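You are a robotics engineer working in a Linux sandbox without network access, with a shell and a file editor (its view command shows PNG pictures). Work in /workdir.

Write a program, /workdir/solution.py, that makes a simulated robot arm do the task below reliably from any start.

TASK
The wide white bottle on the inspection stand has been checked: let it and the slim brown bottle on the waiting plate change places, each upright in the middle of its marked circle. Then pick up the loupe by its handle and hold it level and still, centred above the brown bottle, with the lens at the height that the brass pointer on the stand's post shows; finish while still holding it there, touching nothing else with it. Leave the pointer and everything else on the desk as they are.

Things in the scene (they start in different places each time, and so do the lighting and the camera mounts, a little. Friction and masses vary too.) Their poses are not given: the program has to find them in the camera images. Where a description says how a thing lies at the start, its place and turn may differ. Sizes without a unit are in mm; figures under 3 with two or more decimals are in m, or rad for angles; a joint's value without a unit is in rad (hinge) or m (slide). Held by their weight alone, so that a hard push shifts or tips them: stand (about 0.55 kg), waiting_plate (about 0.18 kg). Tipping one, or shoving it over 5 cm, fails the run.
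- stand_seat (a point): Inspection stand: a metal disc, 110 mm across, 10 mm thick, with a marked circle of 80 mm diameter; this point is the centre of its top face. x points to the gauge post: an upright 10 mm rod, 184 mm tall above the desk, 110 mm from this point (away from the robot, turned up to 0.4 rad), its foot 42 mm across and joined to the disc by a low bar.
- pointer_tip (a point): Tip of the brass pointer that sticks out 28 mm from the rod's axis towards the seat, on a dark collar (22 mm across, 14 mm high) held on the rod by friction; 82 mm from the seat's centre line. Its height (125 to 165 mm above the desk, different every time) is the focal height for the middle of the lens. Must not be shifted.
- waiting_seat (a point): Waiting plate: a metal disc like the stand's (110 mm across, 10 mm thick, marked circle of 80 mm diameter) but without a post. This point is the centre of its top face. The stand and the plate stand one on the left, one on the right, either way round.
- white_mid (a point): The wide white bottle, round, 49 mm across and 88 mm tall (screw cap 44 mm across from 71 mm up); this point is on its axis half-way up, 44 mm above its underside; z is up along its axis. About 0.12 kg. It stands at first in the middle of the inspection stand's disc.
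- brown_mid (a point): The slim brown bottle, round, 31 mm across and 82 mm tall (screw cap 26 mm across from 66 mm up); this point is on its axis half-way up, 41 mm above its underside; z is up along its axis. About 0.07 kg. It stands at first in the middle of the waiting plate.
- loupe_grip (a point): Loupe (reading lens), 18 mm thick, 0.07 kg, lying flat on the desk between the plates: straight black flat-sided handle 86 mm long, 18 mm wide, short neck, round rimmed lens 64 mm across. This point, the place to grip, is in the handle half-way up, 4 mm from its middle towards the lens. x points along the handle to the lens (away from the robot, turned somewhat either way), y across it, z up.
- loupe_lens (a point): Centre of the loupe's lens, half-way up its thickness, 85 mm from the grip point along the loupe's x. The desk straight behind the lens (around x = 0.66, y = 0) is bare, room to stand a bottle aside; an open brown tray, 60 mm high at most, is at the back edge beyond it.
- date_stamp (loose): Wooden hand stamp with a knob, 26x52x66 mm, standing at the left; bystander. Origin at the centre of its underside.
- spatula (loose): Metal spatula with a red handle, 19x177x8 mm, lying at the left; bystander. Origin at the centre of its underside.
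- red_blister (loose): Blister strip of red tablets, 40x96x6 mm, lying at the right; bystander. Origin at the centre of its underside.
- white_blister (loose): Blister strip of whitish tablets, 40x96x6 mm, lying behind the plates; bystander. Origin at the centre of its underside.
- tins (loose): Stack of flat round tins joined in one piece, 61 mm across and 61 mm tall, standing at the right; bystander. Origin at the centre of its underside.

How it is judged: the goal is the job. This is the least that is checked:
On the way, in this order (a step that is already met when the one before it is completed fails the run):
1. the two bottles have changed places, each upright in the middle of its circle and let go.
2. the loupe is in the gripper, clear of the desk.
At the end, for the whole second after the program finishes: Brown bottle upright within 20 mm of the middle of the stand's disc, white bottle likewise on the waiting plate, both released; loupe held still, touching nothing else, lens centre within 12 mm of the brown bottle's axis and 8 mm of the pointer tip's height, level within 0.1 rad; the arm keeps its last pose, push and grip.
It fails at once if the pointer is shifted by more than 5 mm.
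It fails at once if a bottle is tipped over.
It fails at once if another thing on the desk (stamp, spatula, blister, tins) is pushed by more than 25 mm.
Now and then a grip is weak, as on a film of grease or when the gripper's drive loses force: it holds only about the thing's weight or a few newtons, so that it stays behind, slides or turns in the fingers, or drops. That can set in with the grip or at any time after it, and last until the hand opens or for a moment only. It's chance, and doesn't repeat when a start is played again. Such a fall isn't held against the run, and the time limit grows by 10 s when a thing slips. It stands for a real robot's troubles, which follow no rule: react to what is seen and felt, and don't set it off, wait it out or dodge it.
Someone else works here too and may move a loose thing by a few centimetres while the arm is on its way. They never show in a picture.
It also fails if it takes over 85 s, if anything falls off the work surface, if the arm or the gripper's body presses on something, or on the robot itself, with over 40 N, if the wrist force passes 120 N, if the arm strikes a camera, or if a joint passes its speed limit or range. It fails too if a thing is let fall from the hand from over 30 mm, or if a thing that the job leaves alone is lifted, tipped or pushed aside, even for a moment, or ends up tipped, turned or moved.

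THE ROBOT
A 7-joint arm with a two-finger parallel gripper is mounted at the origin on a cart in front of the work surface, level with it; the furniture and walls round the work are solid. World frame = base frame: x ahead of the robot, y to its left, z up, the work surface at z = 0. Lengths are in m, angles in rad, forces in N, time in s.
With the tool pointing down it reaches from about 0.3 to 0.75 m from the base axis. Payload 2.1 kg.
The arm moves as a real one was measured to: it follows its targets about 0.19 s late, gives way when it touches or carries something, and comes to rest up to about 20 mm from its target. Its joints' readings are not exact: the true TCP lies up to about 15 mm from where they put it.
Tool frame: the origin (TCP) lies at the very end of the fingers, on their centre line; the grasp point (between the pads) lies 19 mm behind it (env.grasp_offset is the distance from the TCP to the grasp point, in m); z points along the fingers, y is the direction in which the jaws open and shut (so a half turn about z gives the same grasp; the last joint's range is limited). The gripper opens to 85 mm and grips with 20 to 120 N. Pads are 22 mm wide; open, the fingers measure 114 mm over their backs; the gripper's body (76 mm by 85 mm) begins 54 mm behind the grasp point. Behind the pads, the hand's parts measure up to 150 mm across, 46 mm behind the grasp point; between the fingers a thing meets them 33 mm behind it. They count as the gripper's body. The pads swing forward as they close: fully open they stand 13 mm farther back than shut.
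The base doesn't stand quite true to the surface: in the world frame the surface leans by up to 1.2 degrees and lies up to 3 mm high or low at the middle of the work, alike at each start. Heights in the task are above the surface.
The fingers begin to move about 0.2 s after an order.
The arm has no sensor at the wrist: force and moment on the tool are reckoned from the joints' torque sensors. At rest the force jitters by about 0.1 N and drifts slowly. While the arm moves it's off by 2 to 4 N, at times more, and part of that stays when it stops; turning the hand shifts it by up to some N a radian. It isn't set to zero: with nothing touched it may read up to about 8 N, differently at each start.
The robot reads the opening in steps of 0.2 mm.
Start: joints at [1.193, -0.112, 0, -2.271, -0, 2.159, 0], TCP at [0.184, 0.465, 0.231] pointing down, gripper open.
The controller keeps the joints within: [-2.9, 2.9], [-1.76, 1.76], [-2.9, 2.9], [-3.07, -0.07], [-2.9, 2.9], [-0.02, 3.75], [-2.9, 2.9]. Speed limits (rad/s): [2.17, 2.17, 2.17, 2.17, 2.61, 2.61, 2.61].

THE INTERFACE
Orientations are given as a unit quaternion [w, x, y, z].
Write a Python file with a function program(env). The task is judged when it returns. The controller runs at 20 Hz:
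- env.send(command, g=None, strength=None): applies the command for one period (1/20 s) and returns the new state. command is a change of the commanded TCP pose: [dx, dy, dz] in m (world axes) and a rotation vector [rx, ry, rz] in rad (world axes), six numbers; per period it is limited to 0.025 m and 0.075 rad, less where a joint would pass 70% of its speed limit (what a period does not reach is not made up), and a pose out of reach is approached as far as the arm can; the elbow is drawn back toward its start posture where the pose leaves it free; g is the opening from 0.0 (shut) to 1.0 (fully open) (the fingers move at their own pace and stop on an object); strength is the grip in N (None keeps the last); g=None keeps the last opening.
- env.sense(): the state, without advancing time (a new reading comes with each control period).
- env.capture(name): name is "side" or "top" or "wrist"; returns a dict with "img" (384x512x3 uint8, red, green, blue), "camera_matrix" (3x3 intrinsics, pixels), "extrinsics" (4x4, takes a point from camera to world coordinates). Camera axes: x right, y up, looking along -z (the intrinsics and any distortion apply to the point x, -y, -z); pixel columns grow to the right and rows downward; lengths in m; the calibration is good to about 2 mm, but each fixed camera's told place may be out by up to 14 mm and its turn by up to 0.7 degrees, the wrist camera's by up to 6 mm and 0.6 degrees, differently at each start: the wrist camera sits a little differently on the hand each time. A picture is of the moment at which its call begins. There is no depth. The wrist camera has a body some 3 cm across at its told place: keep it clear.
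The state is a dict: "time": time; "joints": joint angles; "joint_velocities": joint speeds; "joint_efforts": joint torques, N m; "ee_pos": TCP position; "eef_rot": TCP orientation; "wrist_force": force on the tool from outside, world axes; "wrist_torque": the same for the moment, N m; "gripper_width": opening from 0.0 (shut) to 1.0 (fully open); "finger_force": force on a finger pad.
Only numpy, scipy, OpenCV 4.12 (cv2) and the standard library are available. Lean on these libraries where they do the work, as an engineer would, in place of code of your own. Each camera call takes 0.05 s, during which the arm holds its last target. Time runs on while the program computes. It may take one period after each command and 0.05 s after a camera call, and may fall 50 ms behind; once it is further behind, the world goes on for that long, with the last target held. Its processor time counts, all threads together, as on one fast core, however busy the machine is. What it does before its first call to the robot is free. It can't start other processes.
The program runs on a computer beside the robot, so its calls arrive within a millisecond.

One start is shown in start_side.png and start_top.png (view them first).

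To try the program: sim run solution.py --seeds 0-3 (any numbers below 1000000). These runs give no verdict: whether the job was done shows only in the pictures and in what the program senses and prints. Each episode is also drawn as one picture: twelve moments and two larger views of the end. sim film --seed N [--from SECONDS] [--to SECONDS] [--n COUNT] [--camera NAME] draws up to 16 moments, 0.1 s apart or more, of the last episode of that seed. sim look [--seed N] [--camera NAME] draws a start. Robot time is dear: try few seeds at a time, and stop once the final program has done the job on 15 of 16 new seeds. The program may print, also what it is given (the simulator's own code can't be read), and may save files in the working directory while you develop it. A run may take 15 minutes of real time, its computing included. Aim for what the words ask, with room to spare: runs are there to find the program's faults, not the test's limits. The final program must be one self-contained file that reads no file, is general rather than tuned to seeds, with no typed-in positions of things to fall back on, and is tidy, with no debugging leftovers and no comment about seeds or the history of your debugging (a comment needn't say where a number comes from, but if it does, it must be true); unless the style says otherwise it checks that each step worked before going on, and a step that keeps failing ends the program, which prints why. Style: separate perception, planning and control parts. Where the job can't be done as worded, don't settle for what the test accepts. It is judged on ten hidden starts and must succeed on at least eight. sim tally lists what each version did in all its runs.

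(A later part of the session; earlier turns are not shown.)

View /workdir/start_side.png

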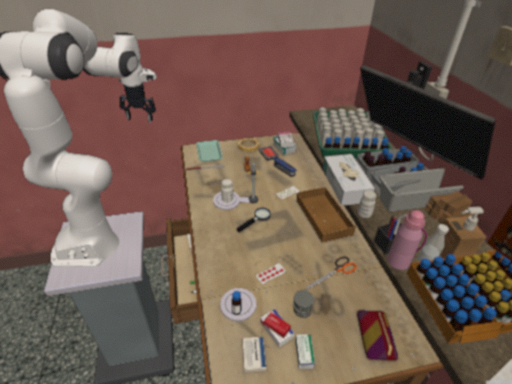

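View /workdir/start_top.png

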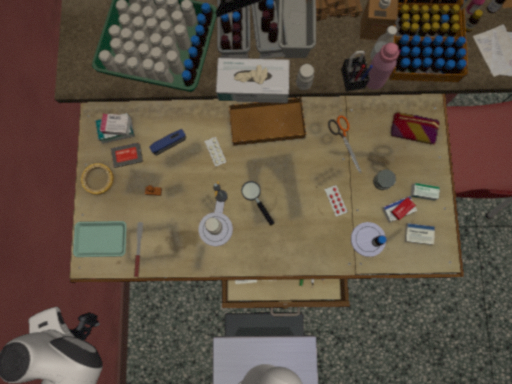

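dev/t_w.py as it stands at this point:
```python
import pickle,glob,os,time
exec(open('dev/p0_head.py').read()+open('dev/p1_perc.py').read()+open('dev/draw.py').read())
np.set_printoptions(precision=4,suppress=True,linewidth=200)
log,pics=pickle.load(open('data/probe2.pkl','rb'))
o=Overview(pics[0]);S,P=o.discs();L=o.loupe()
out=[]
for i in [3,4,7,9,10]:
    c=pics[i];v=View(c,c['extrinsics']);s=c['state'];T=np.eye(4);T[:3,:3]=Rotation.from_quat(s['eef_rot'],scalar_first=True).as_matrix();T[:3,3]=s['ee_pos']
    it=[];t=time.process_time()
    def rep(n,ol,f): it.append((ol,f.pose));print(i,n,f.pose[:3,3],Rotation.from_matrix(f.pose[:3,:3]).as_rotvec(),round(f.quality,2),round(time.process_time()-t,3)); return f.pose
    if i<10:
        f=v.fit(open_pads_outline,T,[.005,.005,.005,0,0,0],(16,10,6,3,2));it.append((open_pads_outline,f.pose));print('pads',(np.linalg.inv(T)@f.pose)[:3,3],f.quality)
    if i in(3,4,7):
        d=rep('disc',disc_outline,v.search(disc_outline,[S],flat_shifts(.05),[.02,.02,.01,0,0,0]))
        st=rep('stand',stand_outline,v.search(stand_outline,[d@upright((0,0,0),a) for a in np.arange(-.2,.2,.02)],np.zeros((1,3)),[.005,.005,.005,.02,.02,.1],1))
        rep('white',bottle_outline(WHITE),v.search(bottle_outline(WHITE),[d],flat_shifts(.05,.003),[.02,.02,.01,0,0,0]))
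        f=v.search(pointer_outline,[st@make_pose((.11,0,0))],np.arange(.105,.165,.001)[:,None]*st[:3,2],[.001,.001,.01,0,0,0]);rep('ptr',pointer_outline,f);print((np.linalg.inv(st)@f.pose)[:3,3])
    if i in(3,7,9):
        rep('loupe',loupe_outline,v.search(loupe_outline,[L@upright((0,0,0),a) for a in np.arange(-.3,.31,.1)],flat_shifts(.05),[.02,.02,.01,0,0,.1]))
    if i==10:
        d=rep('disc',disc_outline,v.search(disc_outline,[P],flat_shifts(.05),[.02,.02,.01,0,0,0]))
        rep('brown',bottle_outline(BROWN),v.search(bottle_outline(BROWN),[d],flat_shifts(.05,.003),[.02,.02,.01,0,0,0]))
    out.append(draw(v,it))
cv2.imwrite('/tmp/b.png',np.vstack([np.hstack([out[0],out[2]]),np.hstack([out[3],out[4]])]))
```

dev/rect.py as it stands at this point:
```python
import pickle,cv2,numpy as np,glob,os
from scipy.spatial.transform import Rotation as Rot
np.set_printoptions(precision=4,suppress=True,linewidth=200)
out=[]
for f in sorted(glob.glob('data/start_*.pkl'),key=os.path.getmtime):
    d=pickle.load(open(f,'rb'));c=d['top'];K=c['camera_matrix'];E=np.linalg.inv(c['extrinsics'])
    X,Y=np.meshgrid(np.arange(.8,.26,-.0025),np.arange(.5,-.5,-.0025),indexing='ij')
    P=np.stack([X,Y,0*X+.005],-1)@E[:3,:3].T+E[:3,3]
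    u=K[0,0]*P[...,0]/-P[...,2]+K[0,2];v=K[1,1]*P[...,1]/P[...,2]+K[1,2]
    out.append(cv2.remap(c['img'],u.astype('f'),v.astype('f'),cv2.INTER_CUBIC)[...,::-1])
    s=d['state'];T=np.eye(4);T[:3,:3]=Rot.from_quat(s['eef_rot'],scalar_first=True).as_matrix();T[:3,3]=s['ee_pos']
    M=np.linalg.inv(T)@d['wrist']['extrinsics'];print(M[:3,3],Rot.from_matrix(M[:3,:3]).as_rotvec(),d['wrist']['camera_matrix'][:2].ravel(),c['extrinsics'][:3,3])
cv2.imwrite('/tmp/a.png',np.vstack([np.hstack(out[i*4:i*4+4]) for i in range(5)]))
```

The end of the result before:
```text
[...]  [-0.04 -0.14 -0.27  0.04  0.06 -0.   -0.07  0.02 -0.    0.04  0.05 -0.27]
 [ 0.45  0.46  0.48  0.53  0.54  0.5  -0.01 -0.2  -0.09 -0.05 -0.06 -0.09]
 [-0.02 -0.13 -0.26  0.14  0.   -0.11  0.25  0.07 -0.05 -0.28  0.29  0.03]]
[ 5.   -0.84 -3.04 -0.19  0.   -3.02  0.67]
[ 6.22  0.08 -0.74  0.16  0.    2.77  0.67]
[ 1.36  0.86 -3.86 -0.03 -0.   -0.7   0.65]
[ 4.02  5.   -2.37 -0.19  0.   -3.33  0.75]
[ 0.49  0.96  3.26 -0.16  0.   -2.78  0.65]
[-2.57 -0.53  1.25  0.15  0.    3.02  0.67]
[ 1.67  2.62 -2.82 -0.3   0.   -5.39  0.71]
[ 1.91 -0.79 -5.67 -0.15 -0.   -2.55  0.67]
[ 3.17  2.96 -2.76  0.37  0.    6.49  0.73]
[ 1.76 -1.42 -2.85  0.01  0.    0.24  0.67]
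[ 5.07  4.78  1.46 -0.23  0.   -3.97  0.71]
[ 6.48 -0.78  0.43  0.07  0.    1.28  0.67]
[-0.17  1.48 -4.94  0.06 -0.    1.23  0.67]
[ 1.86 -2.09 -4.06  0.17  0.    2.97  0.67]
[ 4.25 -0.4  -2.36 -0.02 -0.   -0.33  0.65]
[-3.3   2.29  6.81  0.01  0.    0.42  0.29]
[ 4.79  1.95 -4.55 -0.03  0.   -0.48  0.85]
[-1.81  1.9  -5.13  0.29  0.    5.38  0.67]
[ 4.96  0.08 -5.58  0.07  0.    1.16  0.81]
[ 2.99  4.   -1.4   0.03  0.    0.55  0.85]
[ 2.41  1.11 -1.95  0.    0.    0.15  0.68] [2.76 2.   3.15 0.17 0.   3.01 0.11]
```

```bash
cd /workdir; cat > dev/p3_ctrl.py <<'E'
# ----------------------------------------------------------------------------------------------
# Control
# ----------------------------------------------------------------------------------------------

class Arm:
    """Follows reference poses, with a slowly learnt trim against the arm's sag and friction."""

    PERIOD, LAG = 0.05, 0.2
    TRIM_GAIN = 0.14  # share of the error added to the trim each period
    TRIM_LIMIT = np.array([0.03, 0.03, 0.03, 0.1, 0.1, 0.1])
    TOUCH_FORCE, JAM_FORCE = 6.0, 25.0

    def __init__(self, env):
        self.env = env
        self.state = env.sense()
        self.reference = self.sent = self.pose
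        self.trim = np.zeros(6)
        self.history = deque([(self.time, self.pose)], maxlen=16)
        self.forces = deque([self.state["wrist_force"]], maxlen=5)

    @property
    def time(self):
        return self.state["time"]

    @property
    def pose(self):
        turn = Rotation.from_quat(self.state["eef_rot"], scalar_first=True)
        return make_pose(self.state["ee_pos"], turn.as_rotvec())

    @property
    def opening(self):
        return self.state["gripper_width"] * MAX_OPENING

    @property
    def force(self):
        return np.mean(self.forces, axis=0)

    def step(self, reference, learn=True, **gripper):
        """One control period. The trim learns only while the reference is nearly at rest."""
        due = min(self.history, key=lambda entry: abs(entry[0] - (self.time - self.LAG)))[1]
        ahead = difference(reference, due)
        if learn and np.linalg.norm(ahead[:3]) < 0.012 and np.linalg.norm(ahead[3:]) < 0.03:
            self.trim = np.clip(self.trim + self.TRIM_GAIN * difference(due, self.pose),
                                -self.TRIM_LIMIT, self.TRIM_LIMIT)
        change = difference(advanced(reference, self.trim), self.sent)
        change /= max(1.0, np.linalg.norm(change[:3]) / 0.022, np.linalg.norm(change[3:]) / 0.06)
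        self.sent, self.reference = advanced(self.sent, change), reference
        self.state = self.env.send(change, **gripper)
        self.history.append((self.time, reference))
        self.forces.append(self.state["wrist_force"])

    def follow(self, path, duration, watch=None):
        """Run through path(0..1) with a smooth start and stop; `watch` is called every other period."""
        self.state = self.env.sense()
        start, progress, count = self.time, 0.0, 0
        while progress < 1:
            self.state = self.env.sense()
            progress = min(1.0, (self.time + self.PERIOD - start) / duration)
            self.step(path((1 - np.cos(np.pi * progress)) / 2))
            count += 1
            if watch and count % 2 == 0:
                watch()

    def move(self, goal, speed=0.25, watch=None):
        """A straight move at a mean speed."""
        start = self.reference
        change = difference(goal, start)
        duration = max(np.linalg.norm(change[:3]) / speed, np.linalg.norm(change[3:]) / 0.75) + 0.25
        self.follow(lambda share: advanced(start, share * change), duration, watch)

    def settle(self, tolerance=0.0015, patience=1.2, watch=None):
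        """Wait until the tool is at rest on the reference; returns the distance left."""
        deadline, count = self.time + patience, 0
        while True:
            before = self.pose
            self.step(self.reference)
            error, moved = difference(self.reference, self.pose), difference(self.pose, before)
            size, motion = (np.linalg.norm(v * (1, 1, 1, 0.1, 0.1, 0.1)) for v in (error, moved))
            if (size < tolerance and motion < tolerance / 3) or self.time > deadline:
                return np.linalg.norm(error[:3])
            count += 1
            if watch and count % 2 == 0:
                watch()

    def halt(self):
        """Stop where the tool is now."""
        self.state = self.env.sense()
        here = self.pose
        for _ in range(6):
            self.step(here, learn=False)

    def touch_down(self, travel, speed=0.025):
        """Sink until something pushes back, then ease off; returns whether anything did."""
        start, rest = self.reference, self.force[2]
        for depth in np.arange(speed * self.PERIOD, travel + speed * self.LAG, speed * self.PERIOD):
            self.step(shifted(start, (0, 0, -min(depth, travel))), learn=False)
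            if np.mean([f[2] for f in self.forces][-2:]) - rest > self.TOUCH_FORCE:
                self.step(shifted(start, (0, 0, self.pose[2, 3] - start[2, 3])), learn=False)
                return True
        return False

    def set_gripper(self, opening, strength=None, wait=True):
        self.step(self.reference, learn=False, g=min(1.0, opening / MAX_OPENING), strength=strength)
        openings = []
        while wait and len(openings) < 30 and (len(openings) < 7 or np.ptp(openings[-3:]) > 0.0005):
            self.step(self.reference, learn=False)
            openings.append(self.opening)


E
cat > dev/cal_body.py <<'E'
import pickle
def program(env):
    np.set_printoptions(precision=4,suppress=True,linewidth=200)
    arm=Arm(env);pics=[]
    def cap(tag):
        c=env.capture('wrist');c['tag']=tag;c['state']=arm.state;pics.append(c);return View(c,c['extrinsics'])
    def go(p,tag=None,**k):
        t=arm.time;arm.move(p,**k);t1=arm.time;e=arm.settle();print(tag,round(t1-t,2),round(arm.time-t1,2),difference(arm.reference,arm.pose))
        if tag: return cap(tag)
    cap('start')
    o=Overview(env.capture('top'));S,P=o.discs();L=o.loupe()
    v=go(hand_pose((*S[:2,3],.235),yaw_of(S),.32),'stand')
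    go(hand_pose((S[0,3],S[1,3],.22),yaw_of(S)),'stand')
    go(hand_pose((S[0,3],S[1,3],.12),yaw_of(S)),'stand')
    go(hand_pose((S[0,3],S[1,3],.22),yaw_of(S)))
    Lm=transform(L,(.03,0,0))
    go(hand_pose((*Lm[:2],.22),yaw_of(L)),'loupe')
    go(hand_pose((*Lm[:2],.10),yaw_of(L)),'loupe')
    go(hand_pose((*L[:2,3],.05),yaw_of(L)),'loupe')
    go(hand_pose((*Lm[:2],.22),yaw_of(L),.3),'loupe')
    v=go(hand_pose((*P[:2,3],.22),0),'plate')
    P=v.search(disc_outline,[P],flat_shifts(.05),[.02,.02,.01,0,0,0]).pose
    B=v.search(bottle_outline(BROWN),[P],flat_shifts(.05,.003),[.02,.02,.01,0,0,0]).pose
    for z,ys in((.24,(-1.4,0,1.4)),(.12,(1.4,0,-1.4))):
        for y in ys: go(hand_pose((*P[:2,3],z),y),'spin%d'%(z*100))
    arm.set_gripper(0)
    d=(P[:2,3]-B[:2,3]);d=np.array([1.,0]) if np.linalg.norm(d)<.003 else d/np.linalg.norm(d)
    yaw=np.arctan2(d[1],d[0]); yaw=(yaw+np.pi/2)%np.pi-np.pi/2
    q=P[:2,3]+d*.047
    go(hand_pose((*q,.12),yaw),'pre')
    if np.linalg.norm(q-B[:2,3])>.052:
        go(hand_pose((*q,P[2,3]+.015),yaw),'pre',speed=.1)
        st=arm.reference
        for k in range(26):
            arm.step(shifted(st,(0,0,-.001*k)),learn=False);print(k,arm.pose[2,3].round(4),arm.state['wrist_force'].round(1))
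        cap('touch')
    pickle.dump((S,P,L,pics),open('data/cal_%d.pkl'%(S[0,3]*1000),'wb'))
E
cat dev/p0_head.py dev/p1_perc.py dev/p3_ctrl.py dev/cal_body.py > dev/cal.py; sim run dev/cal.py --seeds 0-0; ls data/cal*
```

```text
seed 0: ran (43.67 s, 0.07 s of it while the program computed)
  peaks (forces smoothed over 0.04 s; joint_speed as a share of its limit): {'wrist_N': 5.88, 'joint_speed': 0.4}
  printed:
    stand 2.62 0.7 [-0.0001 -0.001  -0.0002  0.0002  0.0009  0.0019]
    stand 0.75 1.25 [-0.0007 -0.0015  0.0007  0.001  -0.0045 -0.0021]
    stand 0.7 1.15 [-0.0007 -0.0003  0.0003 -0.0011  0.0004 -0.0003]
    None 0.75 1.1 [-0.0002 -0.0003  0.0002 -0.0025 -0.0025 -0.0049]
    loupe 1.3 0.75 [-0.0011 -0.0008  0.0002  0.0008 -0.0016 -0.0019]
    loupe 0.8 1.2 [ 0.0005 -0.0014 -0.0005 -0.0082  0.0028 -0.0023]
    loupe 0.55 1.2 [-0.0016  0.0003  0.0012  0.0012  0.0035 -0.0023]
    loupe 1.0 1.25 [ 0.0013 -0.0002 -0.0017  0.0005  0.0036 -0.0002]
    plate 0.9 1.25 [-0.0014  0.003   0.0011  0.0046 -0.0063 -0.0033]
    spin24 2.2 0.6 [ 0.0011  0.0003 -0.0005  0.0028 -0.0014 -0.0005]
    spin24 2.2 0.55 [-0.0005 -0.0009  0.0002 -0.0051  0.0013  0.0033]
    spin24 2.2 0.15 [ 0.0005 -0.0001  0.0003 -0.0073 -0.0033  0.0027]
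    spin12 0.8 1.1 [ 0.0009 -0.0003 -0.0007 -0.      0.0022 -0.0043]
    spin12 2.2 0.5 [ 0.0002  0.0008 -0.0005  0.0028  0.0109  0.0003]
    spin12 2.2 1.25 [ 0.0024 -0.0002 -0.0004  0.0004  0.0003  0.0097]
    pre 2.05 0.35 [ 0.0006  0.     -0.0005 -0.0055  0.0041  0.0096]
    pre 1.2 1.25 [ 0.0002  0.0009  0.0017  0.0027 -0.0017 -0.0088]
    0 0.0285 [ 6.5 -1.5 -4.5]
    1 0.0285 [ 6.6 -1.4 -4.5]
    2 0.0285 [ 6.9 -1.5 -4.9]
    3 0.0285 [ 7.4 -1.8 -5.1]
    4 0.0284 [ 7.2 -1.5 -4.5]
    5 0.0282 [ 8.5 -2.9 -4.6]
    6 0.0279 [ 8.7 -2.  -5.8]
    7 0.0275 [ 8.9 -1.3 -4.9]
    8 0.0271 [ 8.9 -1.9 -5.4]
    9 0.0265 [ 7.  -1.3 -6.7]
    10 0.0257 [ 7.6 -1.  -4.9]
    11 0.0248 [ 8.4 -2.6 -6.1]
    12 0.0239 [ 7.6 -1.6 -5.7]
    13 0.0229 [ 7.5 -1.4 -4.7]
    14 0.0218 [ 7.8 -2.6 -5.4]
    15 0.0206 [ 8.8 -3.2 -4.8]
    16 0.0196 [ 8.9 -2.4 -4. ]
    17 0.0185 [ 9.3 -3.1 -5.7]
    18 0.0174 [ 9.  -3.4 -4.2]
    19 0.0163 [ 8.3 -2.  -7. ]
    20 0.0153 [ 8.4 -2.8 -7.1]
    21 0.0148 [ 6.9 -2.  -0.1]
    22 0.0149 [ 7.6 -2.4 -1.6]
    23 0.0149 [ 8.  -2.4 -2. ]
    24 0.0149 [ 7.6 -2.6 -1.9]
    25 0.0149 [ 7.4 -3.  -1.6]
seed 0 drawn, picture: /workdir/pics/film_23_0.png
1 run
data/cal_456.pkl
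```

```bash
cd /workdir; cat > dev/t_cal.py <<'E'
import pickle,glob,os,time
exec(open('dev/p0_head.py').read()+open('dev/p1_perc.py').read()+open('dev/draw.py').read())
np.set_printoptions(precision=2,suppress=True,linewidth=220)
S,P,L,pics=pickle.load(open('data/cal_456.pkl','rb'))
def hand(s):
    T=np.eye(4);T[:3,:3]=Rotation.from_quat(s['eef_rot'],scalar_first=True).as_matrix();T[:3,3]=s['ee_pos'];return T
M=np.linalg.inv(hand(pics[0]['state']))@pics[0]['extrinsics'];print(M)
obs=[]
for c in pics:
    v=View(c,c['extrinsics']);T=c['extrinsics']@np.linalg.inv(M)
    f=v.fit(open_pads_outline,T,[.005,.005,.005,0,0,.006],(20,14,10,6,3,2,2));A=np.linalg.inv(T)@f.pose
    print(c['tag'],'pads',A[:3,3]*1e3,f.quality,end=' ')
    if c['tag'][:3] in('spi','pla','pre','tou'):
        d=v.search(disc_outline,[P],flat_shifts(.02),[.02,.02,.01,0,0,0]);print(d.pose[:3,3]*1e3,d.quality,T[:3,3]*1e3,end=' ')
        b=v.search(bottle_outline(BROWN),[d.pose],flat_shifts(.02),[.02,.02,.01,0,0,0]);print(b.pose[:3,3]*1e3,b.quality,end=' ')
        if c['tag'][:3]=='spi':obs.append((c['tag'],T,np.linalg.inv(T)@d.pose[:,3]))
    print()
from scipy.optimize import least_squares
for tag in('spin24','spin12'):
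    o=[x for x in obs if x[0]==tag]
    r=least_squares(lambda x:np.concatenate([transform(T,p[:3]-[x[0],x[1],0])-x[2:] for _,T,p in o]),np.zeros(5));print(tag,r.x*1e3,r.fun*1e3)
I=[c['img'][...,::-1] for c in pics]
cv2.imwrite('/tmp/a.png',np.vstack([np.hstack(I[1:5]),np.hstack(I[5:9]),np.hstack(I[-4:])]))
E
python3 dev/t_cal.py
```

View /tmp/a.png

```text
[[-0.   -0.96 -0.28 -0.07]
 [-1.    0.   -0.    0.01]
 [ 0.    0.28 -0.96 -0.14]
 [ 0.    0.    0.    1.  ]]
start pads [ 5.02 -0.81 -3.01] 0.6666666666666666 
stand pads [ 4.62 -0.79 -3.1 ] 0.7916666666666666 
stand pads [ 4.87 -0.8  -3.12] 1.0 
stand pads [ 4.86 -0.8  -3.13] 1.0 
loupe pads [ 4.9 -0.8 -3.1] 1.0 
loupe pads [ 4.87 -0.8  -3.14] 1.0 
loupe pads [ 4.88 -0.8  -3.12] 1.0 
loupe pads [ 4.75 -0.87 -3.34] 0.9791666666666666 
plate pads [ 4.91 -0.81 -3.06] 1.0 [ 472.83 -229.05   15.13] 1.0 [ 465.37 -219.    218.93] [ 463.04 -228.42    9.51] 0.8207547169811321 
spin24 pads [ 4.85 -0.79 -3.16] 0.9791666666666666 [ 467.48 -233.8    14.78] 1.0 [ 471.74 -229.31  240.53] [ 456.94 -234.08   10.12] 0.8018867924528302 
spin24 pads [ 4.92 -0.79 -3.13] 0.8958333333333334 [ 472.5  -230.46   14.18] 0.9907407407407407 [ 473.34 -228.12  239.81] [ 462.31 -229.6     9.87] 0.8301886792452831 
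spin24 pads [ 4.88 -0.78 -3.15] 0.7083333333333334 [ 469.72 -224.58   12.84] 1.0 [ 472.35 -228.97  239.73] [ 458.4  -222.97    7.45] 0.9150943396226415 
spin12 pads [ 4.88 -0.79 -3.14] 1.0 [ 468.38 -222.06   13.64] 0.8055555555555556 [ 471.96 -228.72  120.74] [ 456.91 -220.44    9.4 ] 0.7735849056603774 
spin12 pads [ 4.91 -0.81 -3.07] 1.0 [ 471.59 -226.6    15.22] 0.9259259259259259 [ 472.61 -229.82  120.53] [ 461.45 -225.71   11.49] 0.7735849056603774 
spin12 pads [ 4.85 -0.79 -3.14] 1.0 [ 468.07 -230.48   15.02] 0.8888888888888888 [ 470.43 -228.86  120.43] [ 458.11 -232.05    8.82] 0.6981132075471698 
pre pads [ 1.43 -6.59  2.74] 0.3333333333333333 [ 471.4  -228.76   13.32] 0.8240740740740741 [ 519.18 -232.04  120.49] [ 458.66 -228.39   19.15] 0.575 
pre pads [ 0. -0.  0.] 0.0 [ 470.62 -226.13   13.88] 0.6944444444444444 [ 519.55 -232.95   28.48] [ 462.   -220.09   20.69] 0.3584905660377358 
touch pads [-5.82  3.46  3.56] 0.0625 [ 470.76 -225.82   13.87] 0.6074766355140186 [ 517.55 -232.49   14.9 ] [ 459.3  -224.81   12.88] 0.6226415094339622 
spin24 [   4.68    1.2   467.8  -229.07   13.92] [ 0.07  0.09  0.84  0.01 -0.17  0.26 -0.08  0.08 -1.11]
spin12 [   4.22    0.19  467.48 -226.29   14.61] [ 0.01  0.1  -0.97 -0.11 -0.12  0.56  0.1   0.01  0.41]
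```

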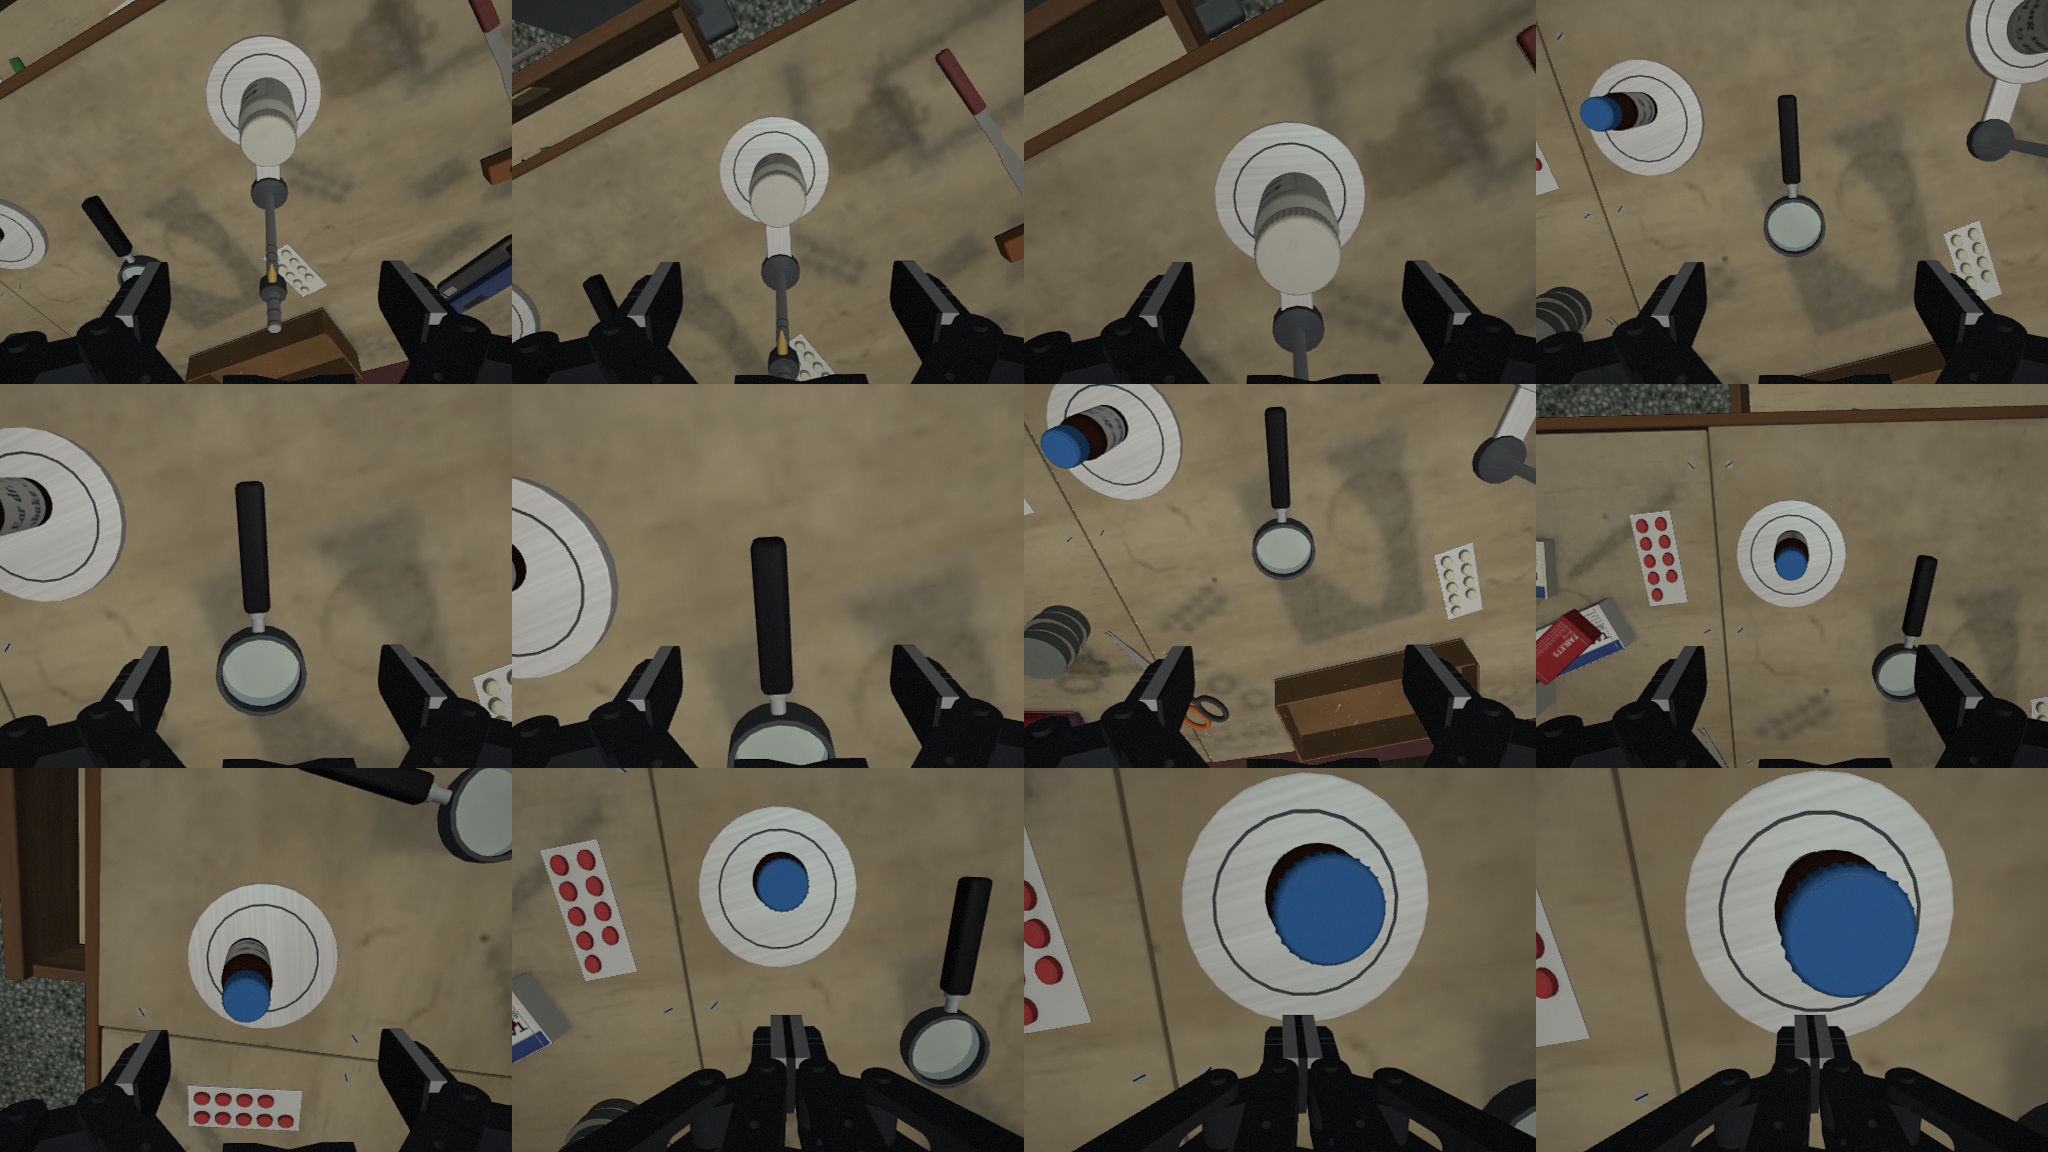

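```bash
cd /workdir; cat > dev/t_shape.py <<'E'
import pickle,glob,os,time
exec(open('dev/p0_head.py').read()+open('dev/p1_perc.py').read()+open('dev/draw.py').read())
np.set_printoptions(precision=2,suppress=True,linewidth=220)
from scipy.optimize import least_squares
S,P,L,pics=pickle.load(open('data/cal_456.pkl','rb'))
_,p2=pickle.load(open('data/probe2.pkl','rb'))
def calib(name,make,x0,cases,free):
    x=np.array(x0,float);poses=[c[1] for c in cases];nf=len(free)
    for it in range(8):
        ol=make(x);tg=[]
        for (v,_),p in zip(cases,poses):
            _,px,n,k=v.samples(ol,p);o=v.edge_offsets(px,n,k,5 if it<3 else 2);ok=np.isfinite(o)&v.sees(px);tg.append((px+np.nan_to_num(o)[:,None]*n,n,ok))
        def mv(p,d): e=np.zeros(6);e[free]=d*1e-3;e[3:]*=10;return p@make_pose(e[:3],e[3:])
        def res(z):
            ol=make(z[:len(x)]);r=[(z[:len(x)]-x0)*.2]
            for i,((v,_),p) in enumerate(zip(cases,poses)):
                px=v.samples(ol,mv(p,z[len(x)+nf*i:len(x)+nf*i+nf]))[1];t,n,ok=tg[i];r.append(np.sum((t-px)*n,1)[ok])
            return np.concatenate(r)
        r=least_squares(res,np.r_[x,np.zeros(nf*len(cases))],loss='cauchy',f_scale=.7,max_nfev=8);x=r.x[:len(x)]
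        poses=[mv(p,r.x[len(x)+nf*i:len(x)+nf*i+nf]) for i,p in enumerate(poses)]
    print(name,x,np.mean(np.abs(r.fun)<1),np.median(np.abs(r.fun)),[p[2,3]*1e3 for p in poses]);return [(c[0],make(x),p) for c,p in zip(cases,poses)]
def bottle(x):
    r,zb,rb,sh,rc,cs,top,rt,rr=x*1e-3
    def ol(eye):
        t=np.arctan2(eye[1],eye[0])
        b=cylinder_edges(eye,0,r,.004,sh,ANY,(0,12,0));b=b[b[:,2]<.045]if 0 else b
        return np.vstack([b,arc_edge((0,0,zb),rb,ANY,24,t,1.15),arc_edge((0,0,top),rt,ANY,28,t+np.pi,1.7),arc_edge((0,0,top),rr,BRIGHT_INSIDE,12,t,1.),arc_edge((0,0,cs),rc,ANY,12,t,1.)])
    return ol
out=[]
for shape,D,cs,x0 in((WHITE,S,pics[1:4]+[p2[3],p2[4],p2[7]],[24.5,1,24.5,50,22,71,87,22,21.5]),(BROWN,P,[pics[4]]+pics[8:15]+[p2[10]],[15.5,1,15.5,45,13,66,81,13,12.5])):
    cases=[]
    for c in cs:
        v=View(c,c['extrinsics']);d=v.search(disc_outline,[D],flat_shifts(.04),[.02,.02,.01,0,0,0])
        d=v.fit(stand_outline if shape is WHITE else disc_outline,d.pose,[.005,.005,.005,.02,.02,.1 if shape is WHITE else 0],(12,8,4,2,2))
        b=v.search(bottle_outline(shape),[d.pose],flat_shifts(.03),[.02,.02,0,0,0,0]);print(d.quality,b.quality,Rotation.from_matrix(d.pose[:3,:3]).as_rotvec()*100);cases.append((v,b.pose))
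    R=calib(shape.name,bottle,x0,cases,[0,1]);out+=R[:4]
def loupe(x):
    def ol(eye):
        global HANDLE_ENDS
        HANDLE_ENDS=(x[0]*1e-3,.039)
        t=np.arctan2(eye[1],eye[0]-.085)
        return np.vstack([handle_outline(eye),arc_edge((x[1]*1e-3,0,x[3]*1e-3),x[2]*1e-3,DARK_INSIDE,24,t+np.pi,1.5),arc_edge((x[1]*1e-3,0,x[4]*1e-3),x[2]*1e-3,DARK_INSIDE,24,t,1.1),line_edge((x[5]*1e-3,-.007,.008),(x[5]*1e-3,.007,.008),DARK_INSIDE,6)])
    return ol
cases=[]
for c in pics[4:8]+[p2[3],p2[7],p2[9]]:
    v=View(c,c['extrinsics']);f=v.search(loupe_outline,[L@upright((0,0,0),a) for a in np.arange(-.2,.21,.05)],flat_shifts(.04),[.02,.02,.01,0,0,.1]);print(f.quality,f.pose[:3,3]*1e3);cases.append((v,f.pose))
out+=calib('loupe',loupe,[-47,85,32,9,-9,39],cases,[0,1,2,5])[:4]
I=[]
for v,ol,p in out:
    im=np.pad(draw(v,[(ol,p)],3),((400,400),(400,400),(0,0)));px=v.samples(ol,p)[1];c=np.int32((px.max(0)+px.min(0))/2*3+400);I.append(im[c[1]-260:c[1]+260,c[0]-240:c[0]+240])
cv2.imwrite('/tmp/a.png',np.vstack([np.hstack(I[i:i+4]) for i in(0,4,8)]))
E
python3 dev/t_shape.py
```

View /tmp/a.png

```text
0.7989130434782609 0.7358490566037735 [ -0.03  -1.88 -35.73]
0.8214285714285714 0.839622641509434 [  0.27  -2.91 -35.76]
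0.7647058823529411 0.7075471698113207 [ -0.16  -3.51 -35.65]
0.813953488372093 0.8584905660377359 [  0.45  -2.33 -36.  ]
0.8027210884353742 0.7169811320754716 [  0.22  -3.41 -35.79]
0.6511627906976745 0.8490566037735849 [ -0.2   -1.78 -45.07]
white bottle [24.21 10.87 24.5  50.   20.84 78.3  93.41 20.17 20.78] 0.9425287356321839 0.21731295781628437 [np.float64(19.380956168127014), np.float64(15.985251572057674), np.float64(15.638963361208003), np.float64(17.41319467389324), np.float64(16.137027631192748), np.float64(21.884514949459277)]
0.9074074074074074 0.6792452830188679 [-0.85 -1.34  0.01]
1.0 0.7547169811320755 [-0.42 -0.35 -0.  ]
1.0 0.8679245283018868 [-0.18 -0.03 -0.  ]
0.9907407407407407 0.7830188679245284 [-0.19 -0.2  -0.  ]
1.0 0.8113207547169812 [-0.16 -0.42 -0.  ]
0.7962962962962963 0.7264150943396226 [-0.06 -0.86 -0.  ]
0.8981481481481481 0.6698113207547169 [-0.67 -0.69 -0.  ]
0.8703703703703703 0.6509433962264151 [-0.85 -0.53 -0.  ]
0.8333333333333334 0.6886792452830188 [-0.9  -1.19  0.  ]
brown bottle [15.29  3.   15.57 44.96 12.12 68.14 81.39 12.42 11.68] 0.9515951595159516 0.2990212737001697 [np.float64(16.745594306515876), np.float64(14.962966973815032), np.float64(14.663494585688333), np.float64(14.025080026967471), np.float64(12.739721831929641), np.float64(13.49289155919476), np.float64(14.730360649809334), np.float64(14.53388750665779), np.float64(12.492914187572016)]
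1.0 [526.06 -96.74  17.75]
0.98 [524.66 -93.43  18.07]
0.8333333333333334 [527.78 -91.24  14.39]
1.0 [524.98 -95.99  20.58]
0.83 [539.04 -88.03  16.86]
0.86 [541.05 -84.73  20.56]
0.67 [528.43 -93.02  14.19]
loupe [-48.71  87.69  32.43  10.71  -8.15  38.7 ] 0.9822646657571623 0.1947619088480541 [np.float64(7.015905263214874), np.float64(10.384943819753577), np.float64(12.131447195607162), np.float64(10.165118878579534), np.float64(8.282201731014977), np.float64(17.97397327059866), np.float64(11.132150129392317)]
```

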